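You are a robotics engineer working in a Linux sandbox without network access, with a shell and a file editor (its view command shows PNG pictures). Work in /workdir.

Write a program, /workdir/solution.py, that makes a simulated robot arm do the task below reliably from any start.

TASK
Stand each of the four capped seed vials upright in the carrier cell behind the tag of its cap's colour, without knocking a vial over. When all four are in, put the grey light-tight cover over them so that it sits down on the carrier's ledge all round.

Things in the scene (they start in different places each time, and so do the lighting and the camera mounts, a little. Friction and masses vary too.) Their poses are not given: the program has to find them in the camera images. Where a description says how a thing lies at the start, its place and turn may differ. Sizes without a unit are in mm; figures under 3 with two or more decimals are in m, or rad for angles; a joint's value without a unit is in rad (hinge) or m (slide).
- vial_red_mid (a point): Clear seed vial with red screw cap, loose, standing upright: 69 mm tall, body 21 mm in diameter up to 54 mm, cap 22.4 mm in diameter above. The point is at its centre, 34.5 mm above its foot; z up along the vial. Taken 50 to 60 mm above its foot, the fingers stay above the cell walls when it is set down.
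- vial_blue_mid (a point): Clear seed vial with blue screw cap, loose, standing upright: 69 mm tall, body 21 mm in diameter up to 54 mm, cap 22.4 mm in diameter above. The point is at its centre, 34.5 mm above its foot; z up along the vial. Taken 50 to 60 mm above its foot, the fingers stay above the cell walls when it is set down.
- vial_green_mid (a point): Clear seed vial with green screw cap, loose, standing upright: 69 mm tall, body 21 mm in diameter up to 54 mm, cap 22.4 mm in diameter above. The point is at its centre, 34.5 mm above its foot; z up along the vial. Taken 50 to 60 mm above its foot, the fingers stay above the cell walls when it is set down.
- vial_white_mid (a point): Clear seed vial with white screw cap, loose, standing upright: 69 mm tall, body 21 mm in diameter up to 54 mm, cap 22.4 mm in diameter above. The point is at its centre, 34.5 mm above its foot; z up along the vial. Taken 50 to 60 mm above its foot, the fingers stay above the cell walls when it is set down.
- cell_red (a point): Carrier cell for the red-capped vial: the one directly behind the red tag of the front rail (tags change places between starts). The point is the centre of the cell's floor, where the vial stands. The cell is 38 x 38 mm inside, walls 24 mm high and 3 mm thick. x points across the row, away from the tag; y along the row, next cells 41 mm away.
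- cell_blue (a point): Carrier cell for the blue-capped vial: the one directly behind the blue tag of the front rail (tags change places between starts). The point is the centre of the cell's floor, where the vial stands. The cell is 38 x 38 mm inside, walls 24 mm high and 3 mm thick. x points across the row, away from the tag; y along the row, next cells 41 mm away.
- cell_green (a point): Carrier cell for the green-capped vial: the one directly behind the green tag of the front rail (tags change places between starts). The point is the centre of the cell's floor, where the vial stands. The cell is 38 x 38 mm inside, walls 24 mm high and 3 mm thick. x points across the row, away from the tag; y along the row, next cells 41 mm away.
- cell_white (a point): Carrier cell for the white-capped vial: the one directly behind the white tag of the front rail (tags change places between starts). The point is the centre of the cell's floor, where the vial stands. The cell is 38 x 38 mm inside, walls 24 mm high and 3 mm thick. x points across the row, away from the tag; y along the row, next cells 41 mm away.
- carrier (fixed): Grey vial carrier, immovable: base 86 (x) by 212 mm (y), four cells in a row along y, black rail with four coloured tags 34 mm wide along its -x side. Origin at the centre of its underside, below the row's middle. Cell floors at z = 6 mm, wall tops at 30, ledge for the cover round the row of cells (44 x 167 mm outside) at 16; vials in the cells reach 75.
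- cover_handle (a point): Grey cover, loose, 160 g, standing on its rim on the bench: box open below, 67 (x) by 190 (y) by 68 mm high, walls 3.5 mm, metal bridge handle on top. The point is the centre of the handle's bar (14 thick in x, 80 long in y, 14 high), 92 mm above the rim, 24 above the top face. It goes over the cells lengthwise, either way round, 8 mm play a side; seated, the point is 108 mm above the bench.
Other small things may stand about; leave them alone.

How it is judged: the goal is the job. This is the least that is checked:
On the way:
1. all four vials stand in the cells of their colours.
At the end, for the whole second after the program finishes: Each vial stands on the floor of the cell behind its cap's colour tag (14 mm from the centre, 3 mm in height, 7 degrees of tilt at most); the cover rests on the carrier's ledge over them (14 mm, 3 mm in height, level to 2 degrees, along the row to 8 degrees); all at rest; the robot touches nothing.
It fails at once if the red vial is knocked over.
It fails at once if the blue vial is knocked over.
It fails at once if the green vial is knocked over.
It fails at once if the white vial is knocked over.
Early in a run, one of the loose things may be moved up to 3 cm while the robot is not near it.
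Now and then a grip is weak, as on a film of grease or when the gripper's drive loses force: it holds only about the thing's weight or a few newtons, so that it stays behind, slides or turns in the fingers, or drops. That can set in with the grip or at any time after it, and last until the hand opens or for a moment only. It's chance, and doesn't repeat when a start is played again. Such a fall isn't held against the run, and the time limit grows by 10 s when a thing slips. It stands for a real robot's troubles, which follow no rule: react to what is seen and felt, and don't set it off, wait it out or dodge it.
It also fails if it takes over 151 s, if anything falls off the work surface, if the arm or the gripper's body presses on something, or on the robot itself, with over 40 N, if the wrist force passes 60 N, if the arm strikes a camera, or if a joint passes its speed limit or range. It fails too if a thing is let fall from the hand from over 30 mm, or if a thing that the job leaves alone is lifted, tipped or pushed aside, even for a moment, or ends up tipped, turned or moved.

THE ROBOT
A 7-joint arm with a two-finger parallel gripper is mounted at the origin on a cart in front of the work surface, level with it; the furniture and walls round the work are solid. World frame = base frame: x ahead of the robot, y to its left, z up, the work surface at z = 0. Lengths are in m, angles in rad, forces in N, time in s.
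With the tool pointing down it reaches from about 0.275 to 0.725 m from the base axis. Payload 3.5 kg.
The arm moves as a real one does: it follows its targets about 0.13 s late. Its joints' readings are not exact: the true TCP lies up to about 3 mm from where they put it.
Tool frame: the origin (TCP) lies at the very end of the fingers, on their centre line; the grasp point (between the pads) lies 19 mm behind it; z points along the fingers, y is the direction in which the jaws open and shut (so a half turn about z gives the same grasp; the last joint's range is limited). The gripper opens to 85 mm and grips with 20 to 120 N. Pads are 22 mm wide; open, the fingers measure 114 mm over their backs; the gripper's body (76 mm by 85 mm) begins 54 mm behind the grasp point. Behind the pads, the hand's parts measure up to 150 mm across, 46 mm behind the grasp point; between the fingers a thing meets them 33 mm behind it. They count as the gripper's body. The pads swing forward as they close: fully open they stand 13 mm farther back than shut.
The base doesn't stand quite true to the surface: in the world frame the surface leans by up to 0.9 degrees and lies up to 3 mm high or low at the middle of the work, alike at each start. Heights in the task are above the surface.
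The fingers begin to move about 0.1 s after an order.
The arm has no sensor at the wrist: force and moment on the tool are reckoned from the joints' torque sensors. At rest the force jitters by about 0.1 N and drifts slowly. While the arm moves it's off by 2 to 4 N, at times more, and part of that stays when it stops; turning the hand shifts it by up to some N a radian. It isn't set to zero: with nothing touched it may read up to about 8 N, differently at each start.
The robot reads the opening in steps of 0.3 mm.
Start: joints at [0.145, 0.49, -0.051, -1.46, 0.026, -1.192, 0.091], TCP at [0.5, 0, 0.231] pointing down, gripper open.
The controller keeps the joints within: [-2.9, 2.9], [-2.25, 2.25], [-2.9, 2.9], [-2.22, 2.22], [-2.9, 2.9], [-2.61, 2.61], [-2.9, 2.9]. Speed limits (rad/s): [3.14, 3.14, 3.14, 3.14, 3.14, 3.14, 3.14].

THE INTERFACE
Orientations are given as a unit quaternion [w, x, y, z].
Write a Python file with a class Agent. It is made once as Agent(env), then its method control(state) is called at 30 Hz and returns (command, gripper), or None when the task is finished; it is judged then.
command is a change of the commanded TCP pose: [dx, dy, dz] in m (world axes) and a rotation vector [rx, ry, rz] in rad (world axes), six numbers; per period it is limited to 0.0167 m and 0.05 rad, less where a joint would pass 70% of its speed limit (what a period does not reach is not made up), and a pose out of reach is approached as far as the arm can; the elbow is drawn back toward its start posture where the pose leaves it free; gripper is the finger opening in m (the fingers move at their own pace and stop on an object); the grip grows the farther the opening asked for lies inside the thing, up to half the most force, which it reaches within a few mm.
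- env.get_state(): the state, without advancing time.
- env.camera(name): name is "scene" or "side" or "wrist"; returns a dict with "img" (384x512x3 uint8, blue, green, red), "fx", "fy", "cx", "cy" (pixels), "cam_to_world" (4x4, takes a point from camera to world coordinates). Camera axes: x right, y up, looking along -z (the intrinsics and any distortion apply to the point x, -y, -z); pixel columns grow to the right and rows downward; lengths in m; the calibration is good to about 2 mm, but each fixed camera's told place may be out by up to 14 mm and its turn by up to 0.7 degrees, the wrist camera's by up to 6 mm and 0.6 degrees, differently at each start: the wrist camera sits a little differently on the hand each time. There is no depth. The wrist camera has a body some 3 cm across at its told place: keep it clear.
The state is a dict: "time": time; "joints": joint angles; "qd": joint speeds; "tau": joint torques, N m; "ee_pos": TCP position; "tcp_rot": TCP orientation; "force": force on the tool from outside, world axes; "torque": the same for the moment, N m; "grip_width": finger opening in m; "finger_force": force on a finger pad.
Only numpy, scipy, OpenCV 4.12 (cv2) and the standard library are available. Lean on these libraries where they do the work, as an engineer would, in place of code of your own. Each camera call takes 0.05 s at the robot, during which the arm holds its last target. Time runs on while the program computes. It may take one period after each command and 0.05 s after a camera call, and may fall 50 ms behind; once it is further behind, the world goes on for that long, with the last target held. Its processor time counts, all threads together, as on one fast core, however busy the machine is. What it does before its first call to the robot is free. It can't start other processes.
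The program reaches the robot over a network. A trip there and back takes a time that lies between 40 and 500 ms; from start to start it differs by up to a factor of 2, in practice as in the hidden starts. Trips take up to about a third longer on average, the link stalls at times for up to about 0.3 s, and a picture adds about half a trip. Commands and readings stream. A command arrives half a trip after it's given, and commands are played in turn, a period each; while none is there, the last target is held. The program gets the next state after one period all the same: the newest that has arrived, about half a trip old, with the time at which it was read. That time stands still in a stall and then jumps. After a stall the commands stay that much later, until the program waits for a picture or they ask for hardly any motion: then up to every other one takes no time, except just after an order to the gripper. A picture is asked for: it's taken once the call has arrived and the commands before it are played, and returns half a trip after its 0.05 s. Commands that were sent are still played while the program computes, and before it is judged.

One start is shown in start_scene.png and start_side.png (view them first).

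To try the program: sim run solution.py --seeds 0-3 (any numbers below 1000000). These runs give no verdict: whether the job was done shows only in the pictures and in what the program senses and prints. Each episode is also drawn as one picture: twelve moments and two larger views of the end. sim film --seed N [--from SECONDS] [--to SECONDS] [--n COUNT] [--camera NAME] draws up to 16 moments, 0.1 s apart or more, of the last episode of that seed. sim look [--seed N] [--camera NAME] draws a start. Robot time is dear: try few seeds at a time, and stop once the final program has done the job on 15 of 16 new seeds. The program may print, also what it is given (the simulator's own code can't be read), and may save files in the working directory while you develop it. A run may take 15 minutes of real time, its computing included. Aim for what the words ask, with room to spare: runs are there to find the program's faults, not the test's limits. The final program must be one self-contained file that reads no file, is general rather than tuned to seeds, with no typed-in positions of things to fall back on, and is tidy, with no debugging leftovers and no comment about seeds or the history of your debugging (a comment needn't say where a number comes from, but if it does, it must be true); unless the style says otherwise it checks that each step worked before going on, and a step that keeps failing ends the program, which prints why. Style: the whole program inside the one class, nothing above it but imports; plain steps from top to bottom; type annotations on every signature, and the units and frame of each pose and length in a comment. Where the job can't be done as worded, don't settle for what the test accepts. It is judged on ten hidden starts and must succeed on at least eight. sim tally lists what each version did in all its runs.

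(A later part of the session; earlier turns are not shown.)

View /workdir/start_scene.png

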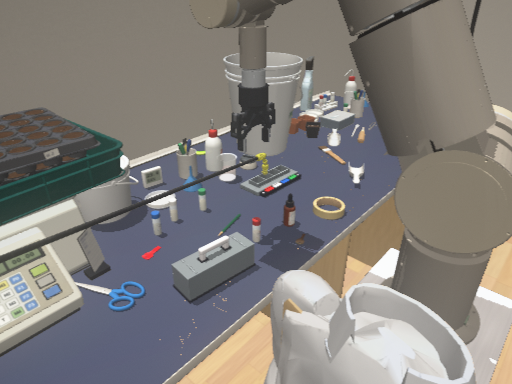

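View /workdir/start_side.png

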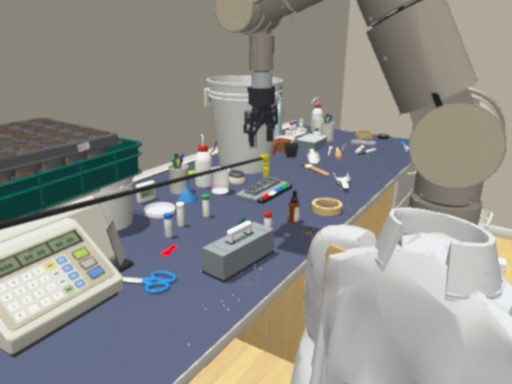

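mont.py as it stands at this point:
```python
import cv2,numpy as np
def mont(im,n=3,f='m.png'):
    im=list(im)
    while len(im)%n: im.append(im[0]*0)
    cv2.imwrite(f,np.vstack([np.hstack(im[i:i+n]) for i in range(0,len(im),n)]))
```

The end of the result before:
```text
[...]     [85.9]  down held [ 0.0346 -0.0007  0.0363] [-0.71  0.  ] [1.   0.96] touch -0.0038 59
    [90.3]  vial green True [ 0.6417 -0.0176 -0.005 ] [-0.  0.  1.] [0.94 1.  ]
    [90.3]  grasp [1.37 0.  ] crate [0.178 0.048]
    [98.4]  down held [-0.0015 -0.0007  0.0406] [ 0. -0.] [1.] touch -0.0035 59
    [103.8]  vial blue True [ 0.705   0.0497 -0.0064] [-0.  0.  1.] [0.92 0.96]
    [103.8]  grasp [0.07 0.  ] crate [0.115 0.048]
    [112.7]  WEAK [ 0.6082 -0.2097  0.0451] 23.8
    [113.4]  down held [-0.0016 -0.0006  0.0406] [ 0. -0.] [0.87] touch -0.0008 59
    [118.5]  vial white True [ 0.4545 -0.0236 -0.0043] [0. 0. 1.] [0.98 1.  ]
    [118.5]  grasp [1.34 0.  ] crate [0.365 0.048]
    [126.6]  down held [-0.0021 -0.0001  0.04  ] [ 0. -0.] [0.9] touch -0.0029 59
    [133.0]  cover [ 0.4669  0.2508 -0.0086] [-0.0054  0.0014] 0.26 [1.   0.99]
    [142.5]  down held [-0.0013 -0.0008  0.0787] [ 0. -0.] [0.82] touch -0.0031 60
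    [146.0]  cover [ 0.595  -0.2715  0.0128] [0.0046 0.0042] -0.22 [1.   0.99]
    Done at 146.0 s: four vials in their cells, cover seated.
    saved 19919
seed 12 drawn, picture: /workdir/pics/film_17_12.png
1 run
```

```bash
cd /workdir; sim run solution.py --seeds 100-103
```

```text
seed 100: ran (90.38 s, 2.72 s of it while the program computed)
  peaks (forces smoothed over 0.04 s; joint_speed as a share of its limit): {'wrist_N': 13.34, 'joint_speed': 0.45}
  printed:
    Done at 88.8 s: four vials in their cells, cover seated.
seed 101: ran (97.71 s, 2.43 s of it while the program computed)
  peaks (forces smoothed over 0.04 s; joint_speed as a share of its limit): {'wrist_N': 15.05, 'joint_speed': 0.55}
  printed:
    63.5 s, white vial: the grip is weak
    Done at 96.1 s: four vials in their cells, cover seated.
seed 102: ran (102.22 s, 2.76 s of it while the program computed)
  peaks (forces smoothed over 0.04 s; joint_speed as a share of its limit): {'wrist_N': 13.86, 'joint_speed': 0.45}
  printed:
    25.0 s, red vial: the grip is weak
    Done at 100.7 s: four vials in their cells, cover seated.
seed 103: ran (90.6 s, 2.76 s of it while the program computed)
  peaks (forces smoothed over 0.04 s; joint_speed as a share of its limit): {'wrist_N': 14.2, 'joint_speed': 0.57}
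  printed:
    Done at 89.0 s: four vials in their cells, cover seated.
seed 100 drawn, picture: /workdir/pics/film_21_100.png
seed 101 drawn, picture: /workdir/pics/film_21_101.png
seed 102 drawn, picture: /workdir/pics/film_21_102.png
seed 103 drawn, picture: /workdir/pics/film_21_103.png
4 run
```

```bash
cd /workdir; cat > ends.py <<'E'
import sys,glob,cv2,numpy as np
from mont import *
im=[]
for s in sys.argv[1:]:
    f=sorted(glob.glob(f'pics/film_*_{s}.png'),key=lambda f:int(f.split('_')[1]))[-1];I=cv2.imread(f)
    t=np.hstack([I[:225,:300],I[450:675,600:900]]);im.append(np.vstack([t,cv2.convertScaleAbs(I[675:1050,:600],alpha=1.5)]))
mont(im,min(4,len(im)) if len(im)!=6 else 3)
E
python3 ends.py 100 101 102 103; sim film --seed 100 --from 70 --to 78 --n 4 --camera wrist
```

View /workdir/m.png

```text
picture: /workdir/pics/part_1_100.png
```

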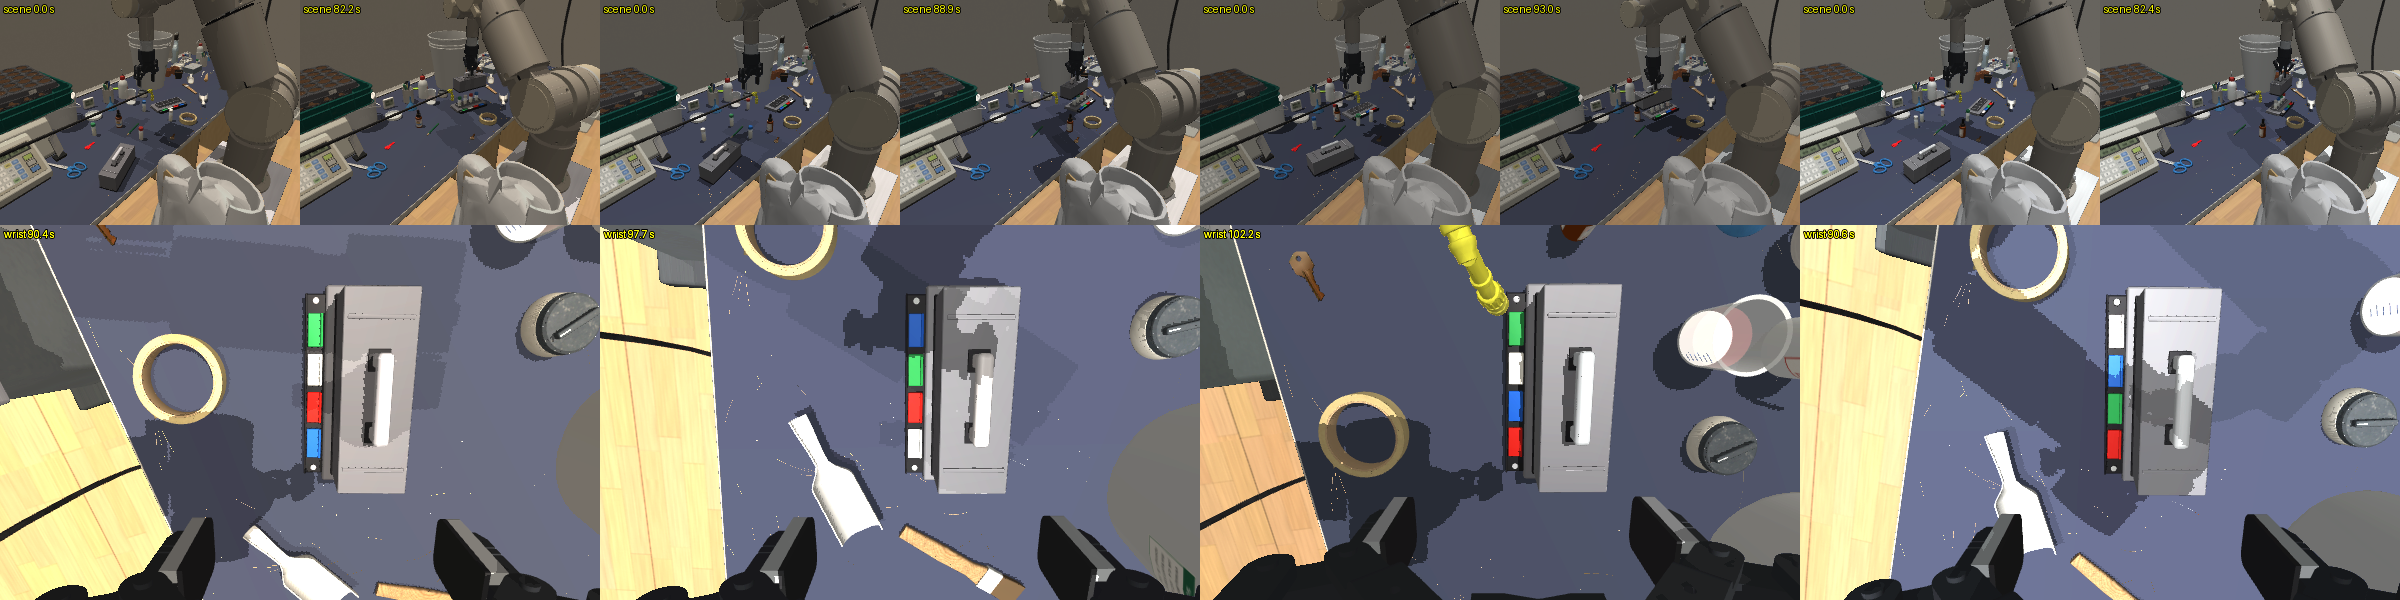

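```bash
cd /workdir; sim run solution.py --seeds 104-109 | grep -v drawn;  python3 ends.py 104 105 106 107 108 109
```

View /workdir/m.png

```text
seed 104: ran (99.32 s, 2.72 s of it while the program computed)
  peaks (forces smoothed over 0.04 s; joint_speed as a share of its limit): {'wrist_N': 19.27, 'joint_speed': 0.49}
  printed:
    64.7 s, white vial: the grip is weak
    Done at 97.7 s: four vials in their cells, cover seated.
seed 105: ran (89.0 s, 2.66 s of it while the program computed)
  peaks (forces smoothed over 0.04 s; joint_speed as a share of its limit): {'wrist_N': 13.93, 'joint_speed': 0.55}
  printed:
    Done at 87.4 s: four vials in their cells, cover seated.
seed 106: ran (93.52 s, 2.7 s of it while the program computed)
  peaks (forces smoothed over 0.04 s; joint_speed as a share of its limit): {'wrist_N': 14.46, 'joint_speed': 0.51}
  printed:
    Done at 92.0 s: four vials in their cells, cover seated.
seed 107: ran (98.06 s, 2.68 s of it while the program computed)
  peaks (forces smoothed over 0.04 s; joint_speed as a share of its limit): {'wrist_N': 17.13, 'joint_speed': 0.57}
  printed:
    Done at 96.5 s: four vials in their cells, cover seated.
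seed 108: ran (92.19 s, 2.66 s of it while the program computed)
  peaks (forces smoothed over 0.04 s; joint_speed as a share of its limit): {'wrist_N': 15.37, 'joint_speed': 0.54}
  printed:
    Done at 90.6 s: four vials in their cells, cover seated.
seed 109: ran (89.47 s, 2.44 s of it while the program computed)
  peaks (forces smoothed over 0.04 s; joint_speed as a share of its limit): {'wrist_N': 16.74, 'joint_speed': 0.54}
  printed:
    Done at 87.9 s: four vials in their cells, cover seated.
6 run
```

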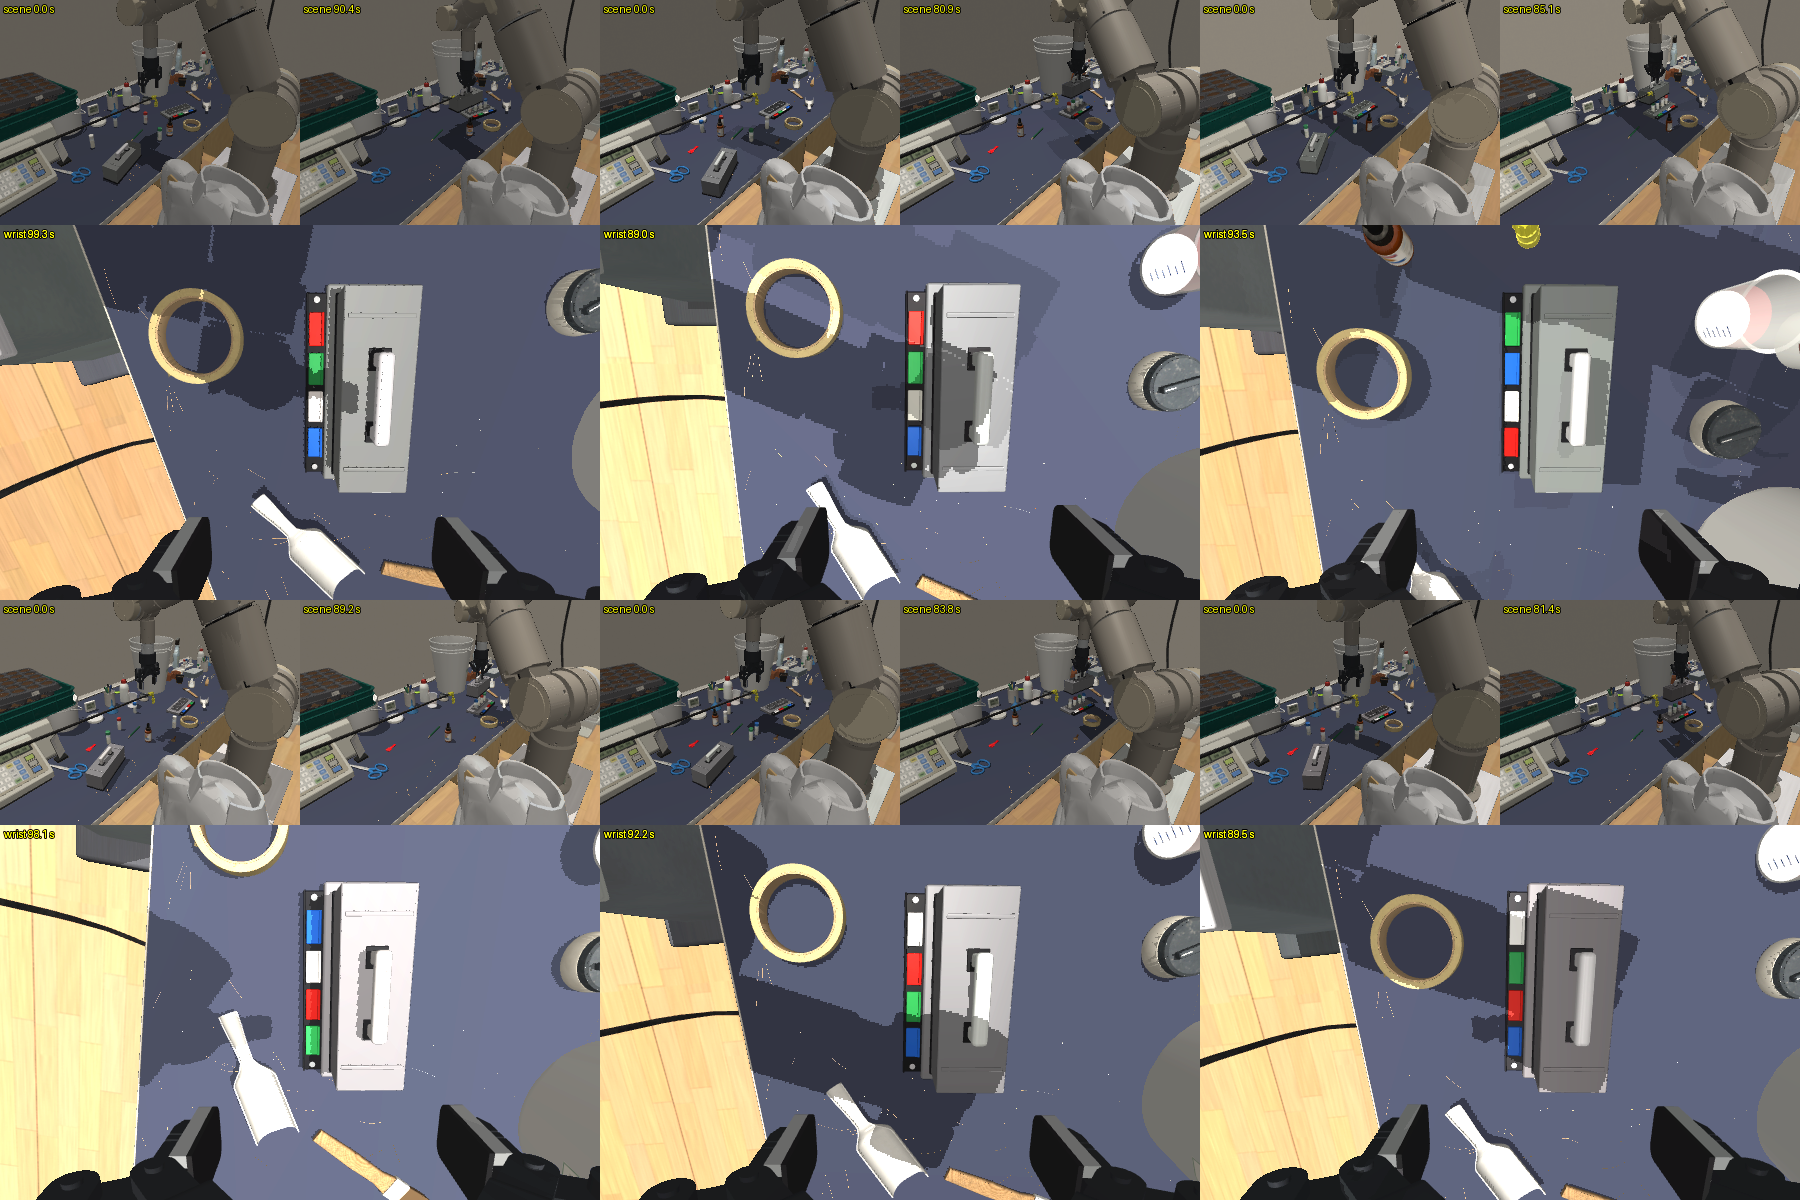

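```bash
cd /workdir; sim run solution.py --seeds 110-115 | grep -v drawn;  python3 ends.py 110 111 112 113 114 115
```

View /workdir/m.png

```text
seed 110: ran (98.77 s, 2.69 s of it while the program computed)
  peaks (forces smoothed over 0.04 s; joint_speed as a share of its limit): {'wrist_N': 16.27, 'joint_speed': 0.55}
  printed:
    66.3 s, white vial: the grip is weak
    Done at 97.2 s: four vials in their cells, cover seated.
seed 111: ran (92.13 s, 2.58 s of it while the program computed)
  peaks (forces smoothed over 0.04 s; joint_speed as a share of its limit): {'wrist_N': 14.63, 'joint_speed': 0.58}
  printed:
    Done at 90.6 s: four vials in their cells, cover seated.
seed 112: ran (89.44 s, 2.55 s of it while the program computed)
  peaks (forces smoothed over 0.04 s; joint_speed as a share of its limit): {'wrist_N': 15.61, 'joint_speed': 0.42}
  printed:
    Done at 87.9 s: four vials in their cells, cover seated.
seed 113: ran (94.42 s, 2.54 s of it while the program computed)
  peaks (forces smoothed over 0.04 s; joint_speed as a share of its limit): {'wrist_N': 14.87, 'joint_speed': 0.57}
  printed:
    Done at 92.9 s: four vials in their cells, cover seated.
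seed 114: ran (93.68 s, 2.34 s of it while the program computed)
  peaks (forces smoothed over 0.04 s; joint_speed as a share of its limit): {'wrist_N': 13.52, 'joint_speed': 0.54}
  printed:
    22.7 s, red vial: the grip is weak
    Done at 92.1 s: four vials in their cells, cover seated.
seed 115: ran (99.27 s, 2.62 s of it while the program computed)
  peaks (forces smoothed over 0.04 s; joint_speed as a share of its limit): {'wrist_N': 14.29, 'joint_speed': 0.57}
  printed:
    37.2 s, green vial: the grip is weak
    Done at 97.7 s: four vials in their cells, cover seated.
6 run
```

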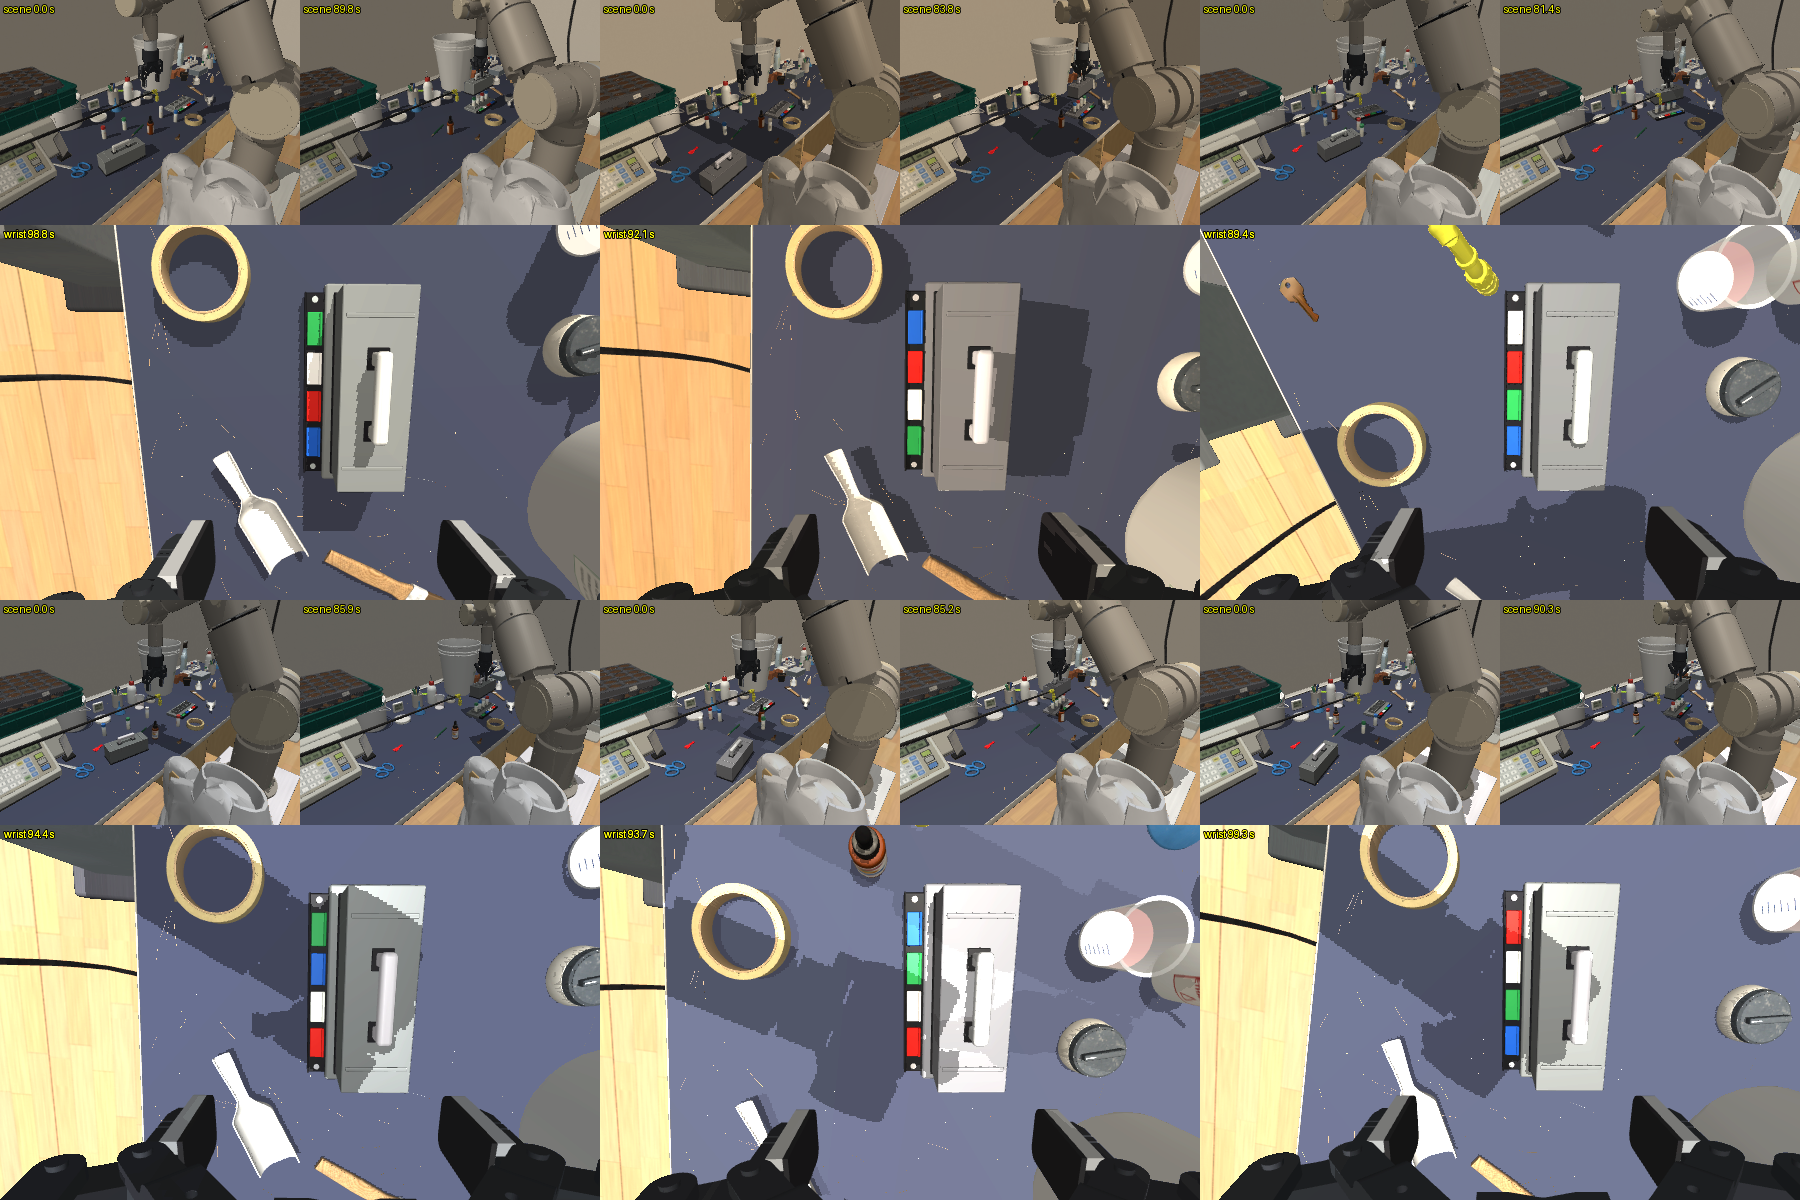

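```bash
cd /workdir; python3 - <<'E'
import subprocess,cv2,numpy as np
from mont import *
T=dict(zip(range(100,116),(88.8,96.1,100.7,89.0,97.7,87.4,92.0,96.5,90.6,87.9,97.2,90.6,87.9,92.9,92.1,97.7)));im=[]
for s,t in T.items():
    o=subprocess.run(f'sim film --seed {s} --from {t-18.9:.1f} --to {t-17.9:.1f} --n 2 --camera wrist',shell=True,capture_output=True,text=True).stdout
    I=cv2.imread(o.split()[-1]);h,w=I.shape[:2];I=cv2.convertScaleAbs(I[:,:h*4//3],alpha=1.4);I=cv2.resize(I,(440,330));cv2.putText(I,str(s),(5,40),0,.7,(0,255,255),2);im.append(I)
mont(im,4)
E
sim tally; python3 - <<'E'
import ast
t=ast.parse(open('/workdir/solution.py').read());print([type(n).__name__ for n in t.body])
print([f.name for f in ast.walk(t) if isinstance(f,ast.FunctionDef) and (f.returns is None or any(a.annotation is None and a.arg!='self' for a in f.args.args))])
E
grep -n -i "seed\|open(\|pickle" solution.py; wc -l solution.py
```

View /workdir/m.png

```text
version 1, cap0.py: 1 runs, on seeds 0; peak wrist force 0 N, highest fall 0 mm, largest shift of a thing to be left alone 0 mm
version 2, cap1.py: 1 runs, on seeds 0; peak wrist force 2 N, highest fall 0 mm, largest shift of a thing to be left alone 0 mm
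version 3, dbg.py: 1 runs, on seeds 1; peak wrist force 13 N, highest fall 0 mm, largest shift of a thing to be left alone 0 mm
version 4, dbg.py: 4 runs, on seeds 2-5; peak wrist force 19 N, highest fall 0 mm, largest shift of a thing to be left alone 0 mm
version 5, dbg.py: 3 runs, on seeds 5-7; peak wrist force 17 N, highest fall 0 mm, largest shift of a thing to be left alone 0 mm
version 6, dtest.py: 2 runs, on seeds 8-9; peak wrist force 5 N, highest fall 89 mm, largest shift of a thing to be left alone 0 mm
version 7, dtest.py: 1 runs, on seeds 9; peak wrist force 42 N, highest fall 78 mm, largest shift of a thing to be left alone 0 mm
version 8, dbg.py: 1 runs, on seeds 9; peak wrist force 13 N, highest fall 0 mm, largest shift of a thing to be left alone 0 mm
version 9, dtest.py: 1 runs, on seeds 10; peak wrist force 21 N, highest fall 96 mm, largest shift of a thing to be left alone 0 mm
version 10, dtest.py: 1 runs, on seeds 11; peak wrist force 14 N, highest fall 76 mm, largest shift of a thing to be left alone 0 mm
version 11, dtest.py: 1 runs, on seeds 12; peak wrist force 13 N, highest fall 65 mm, largest shift of a thing to be left alone 0 mm
version 12, solution.py as it stands: 16 runs, on seeds 100-115; peak wrist force 19 N, highest fall 0 mm, largest shift of a thing to be left alone 0 mm
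['ImportFrom', 'Import', 'Import', 'ImportFrom', 'ImportFrom', 'ClassDef']
[]
983 solution.py
```

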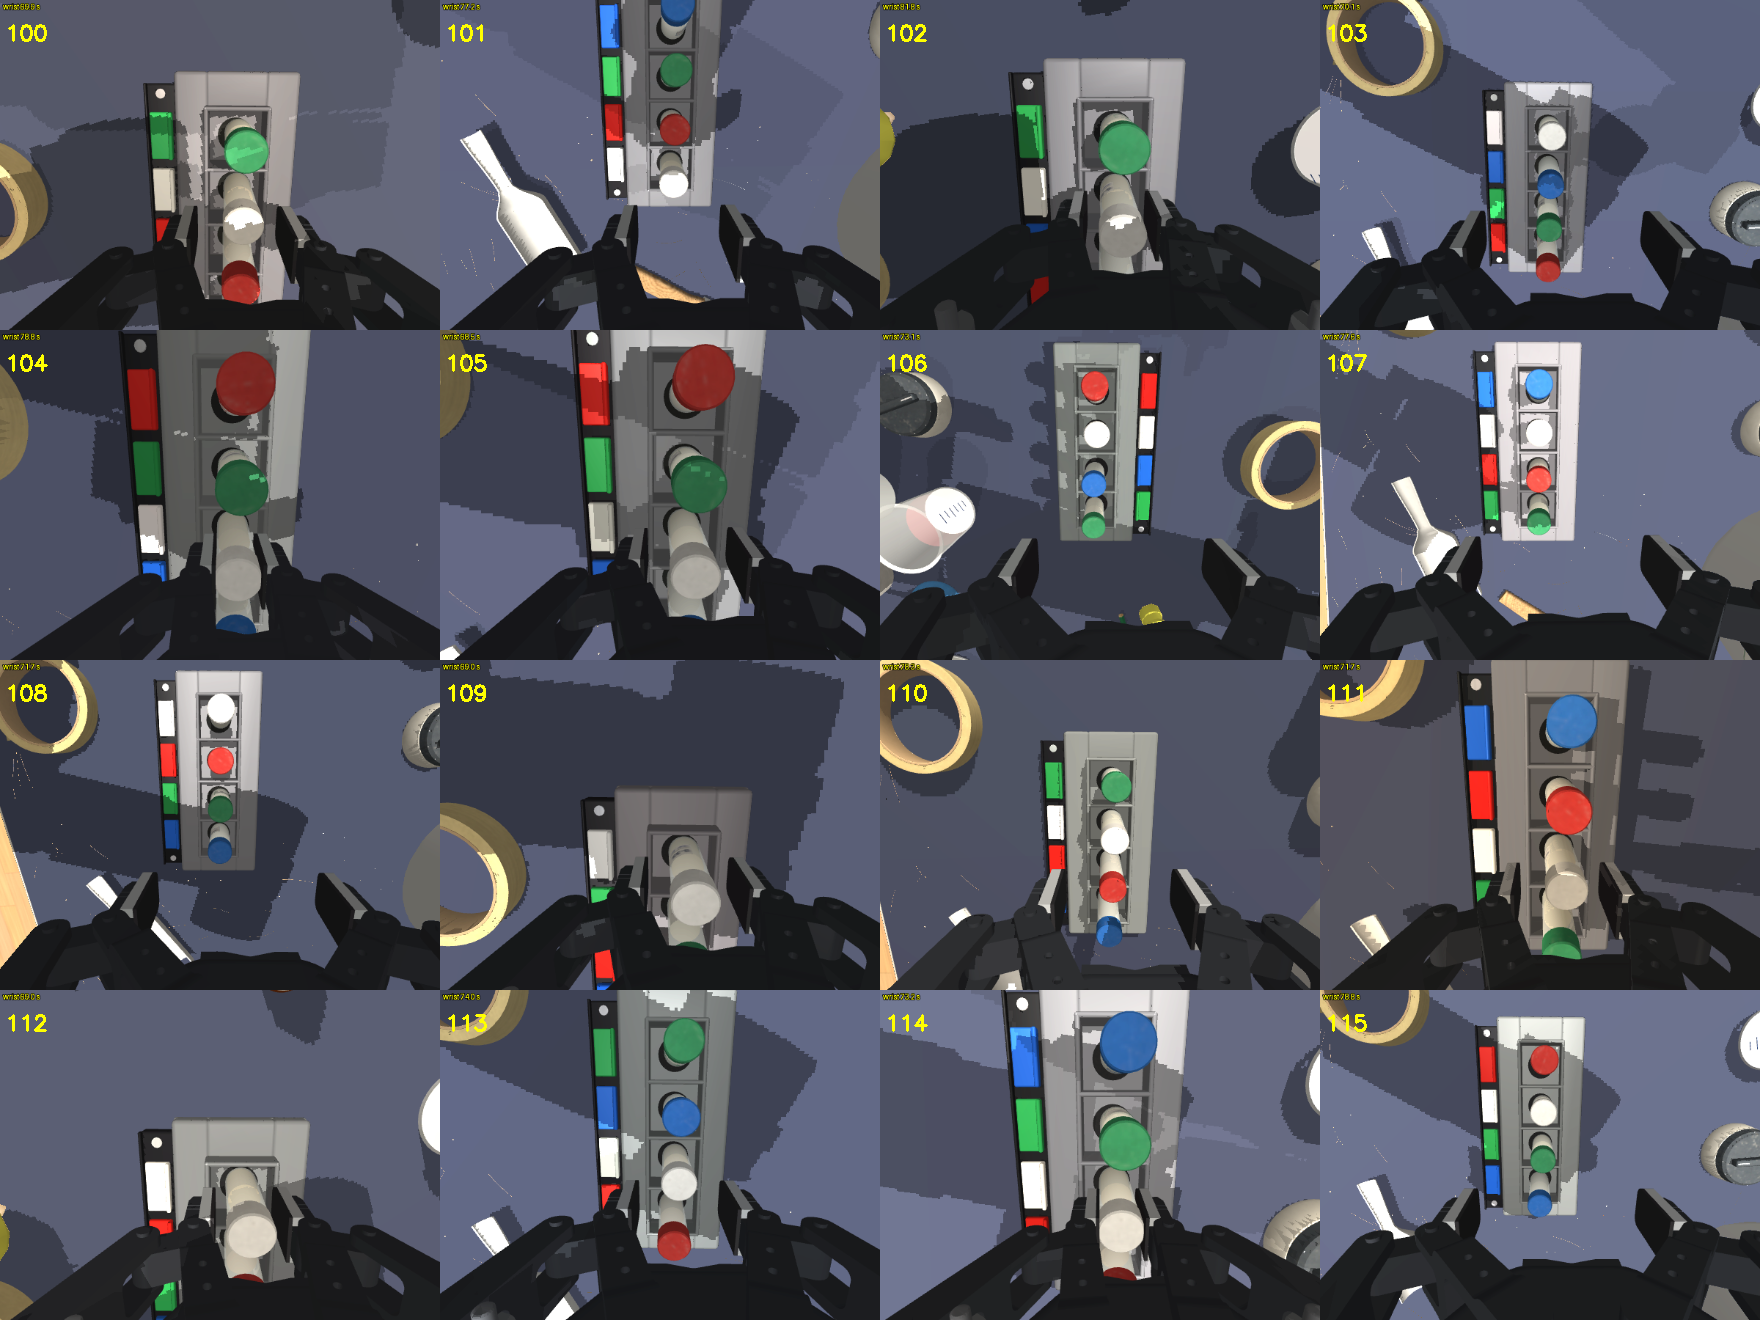

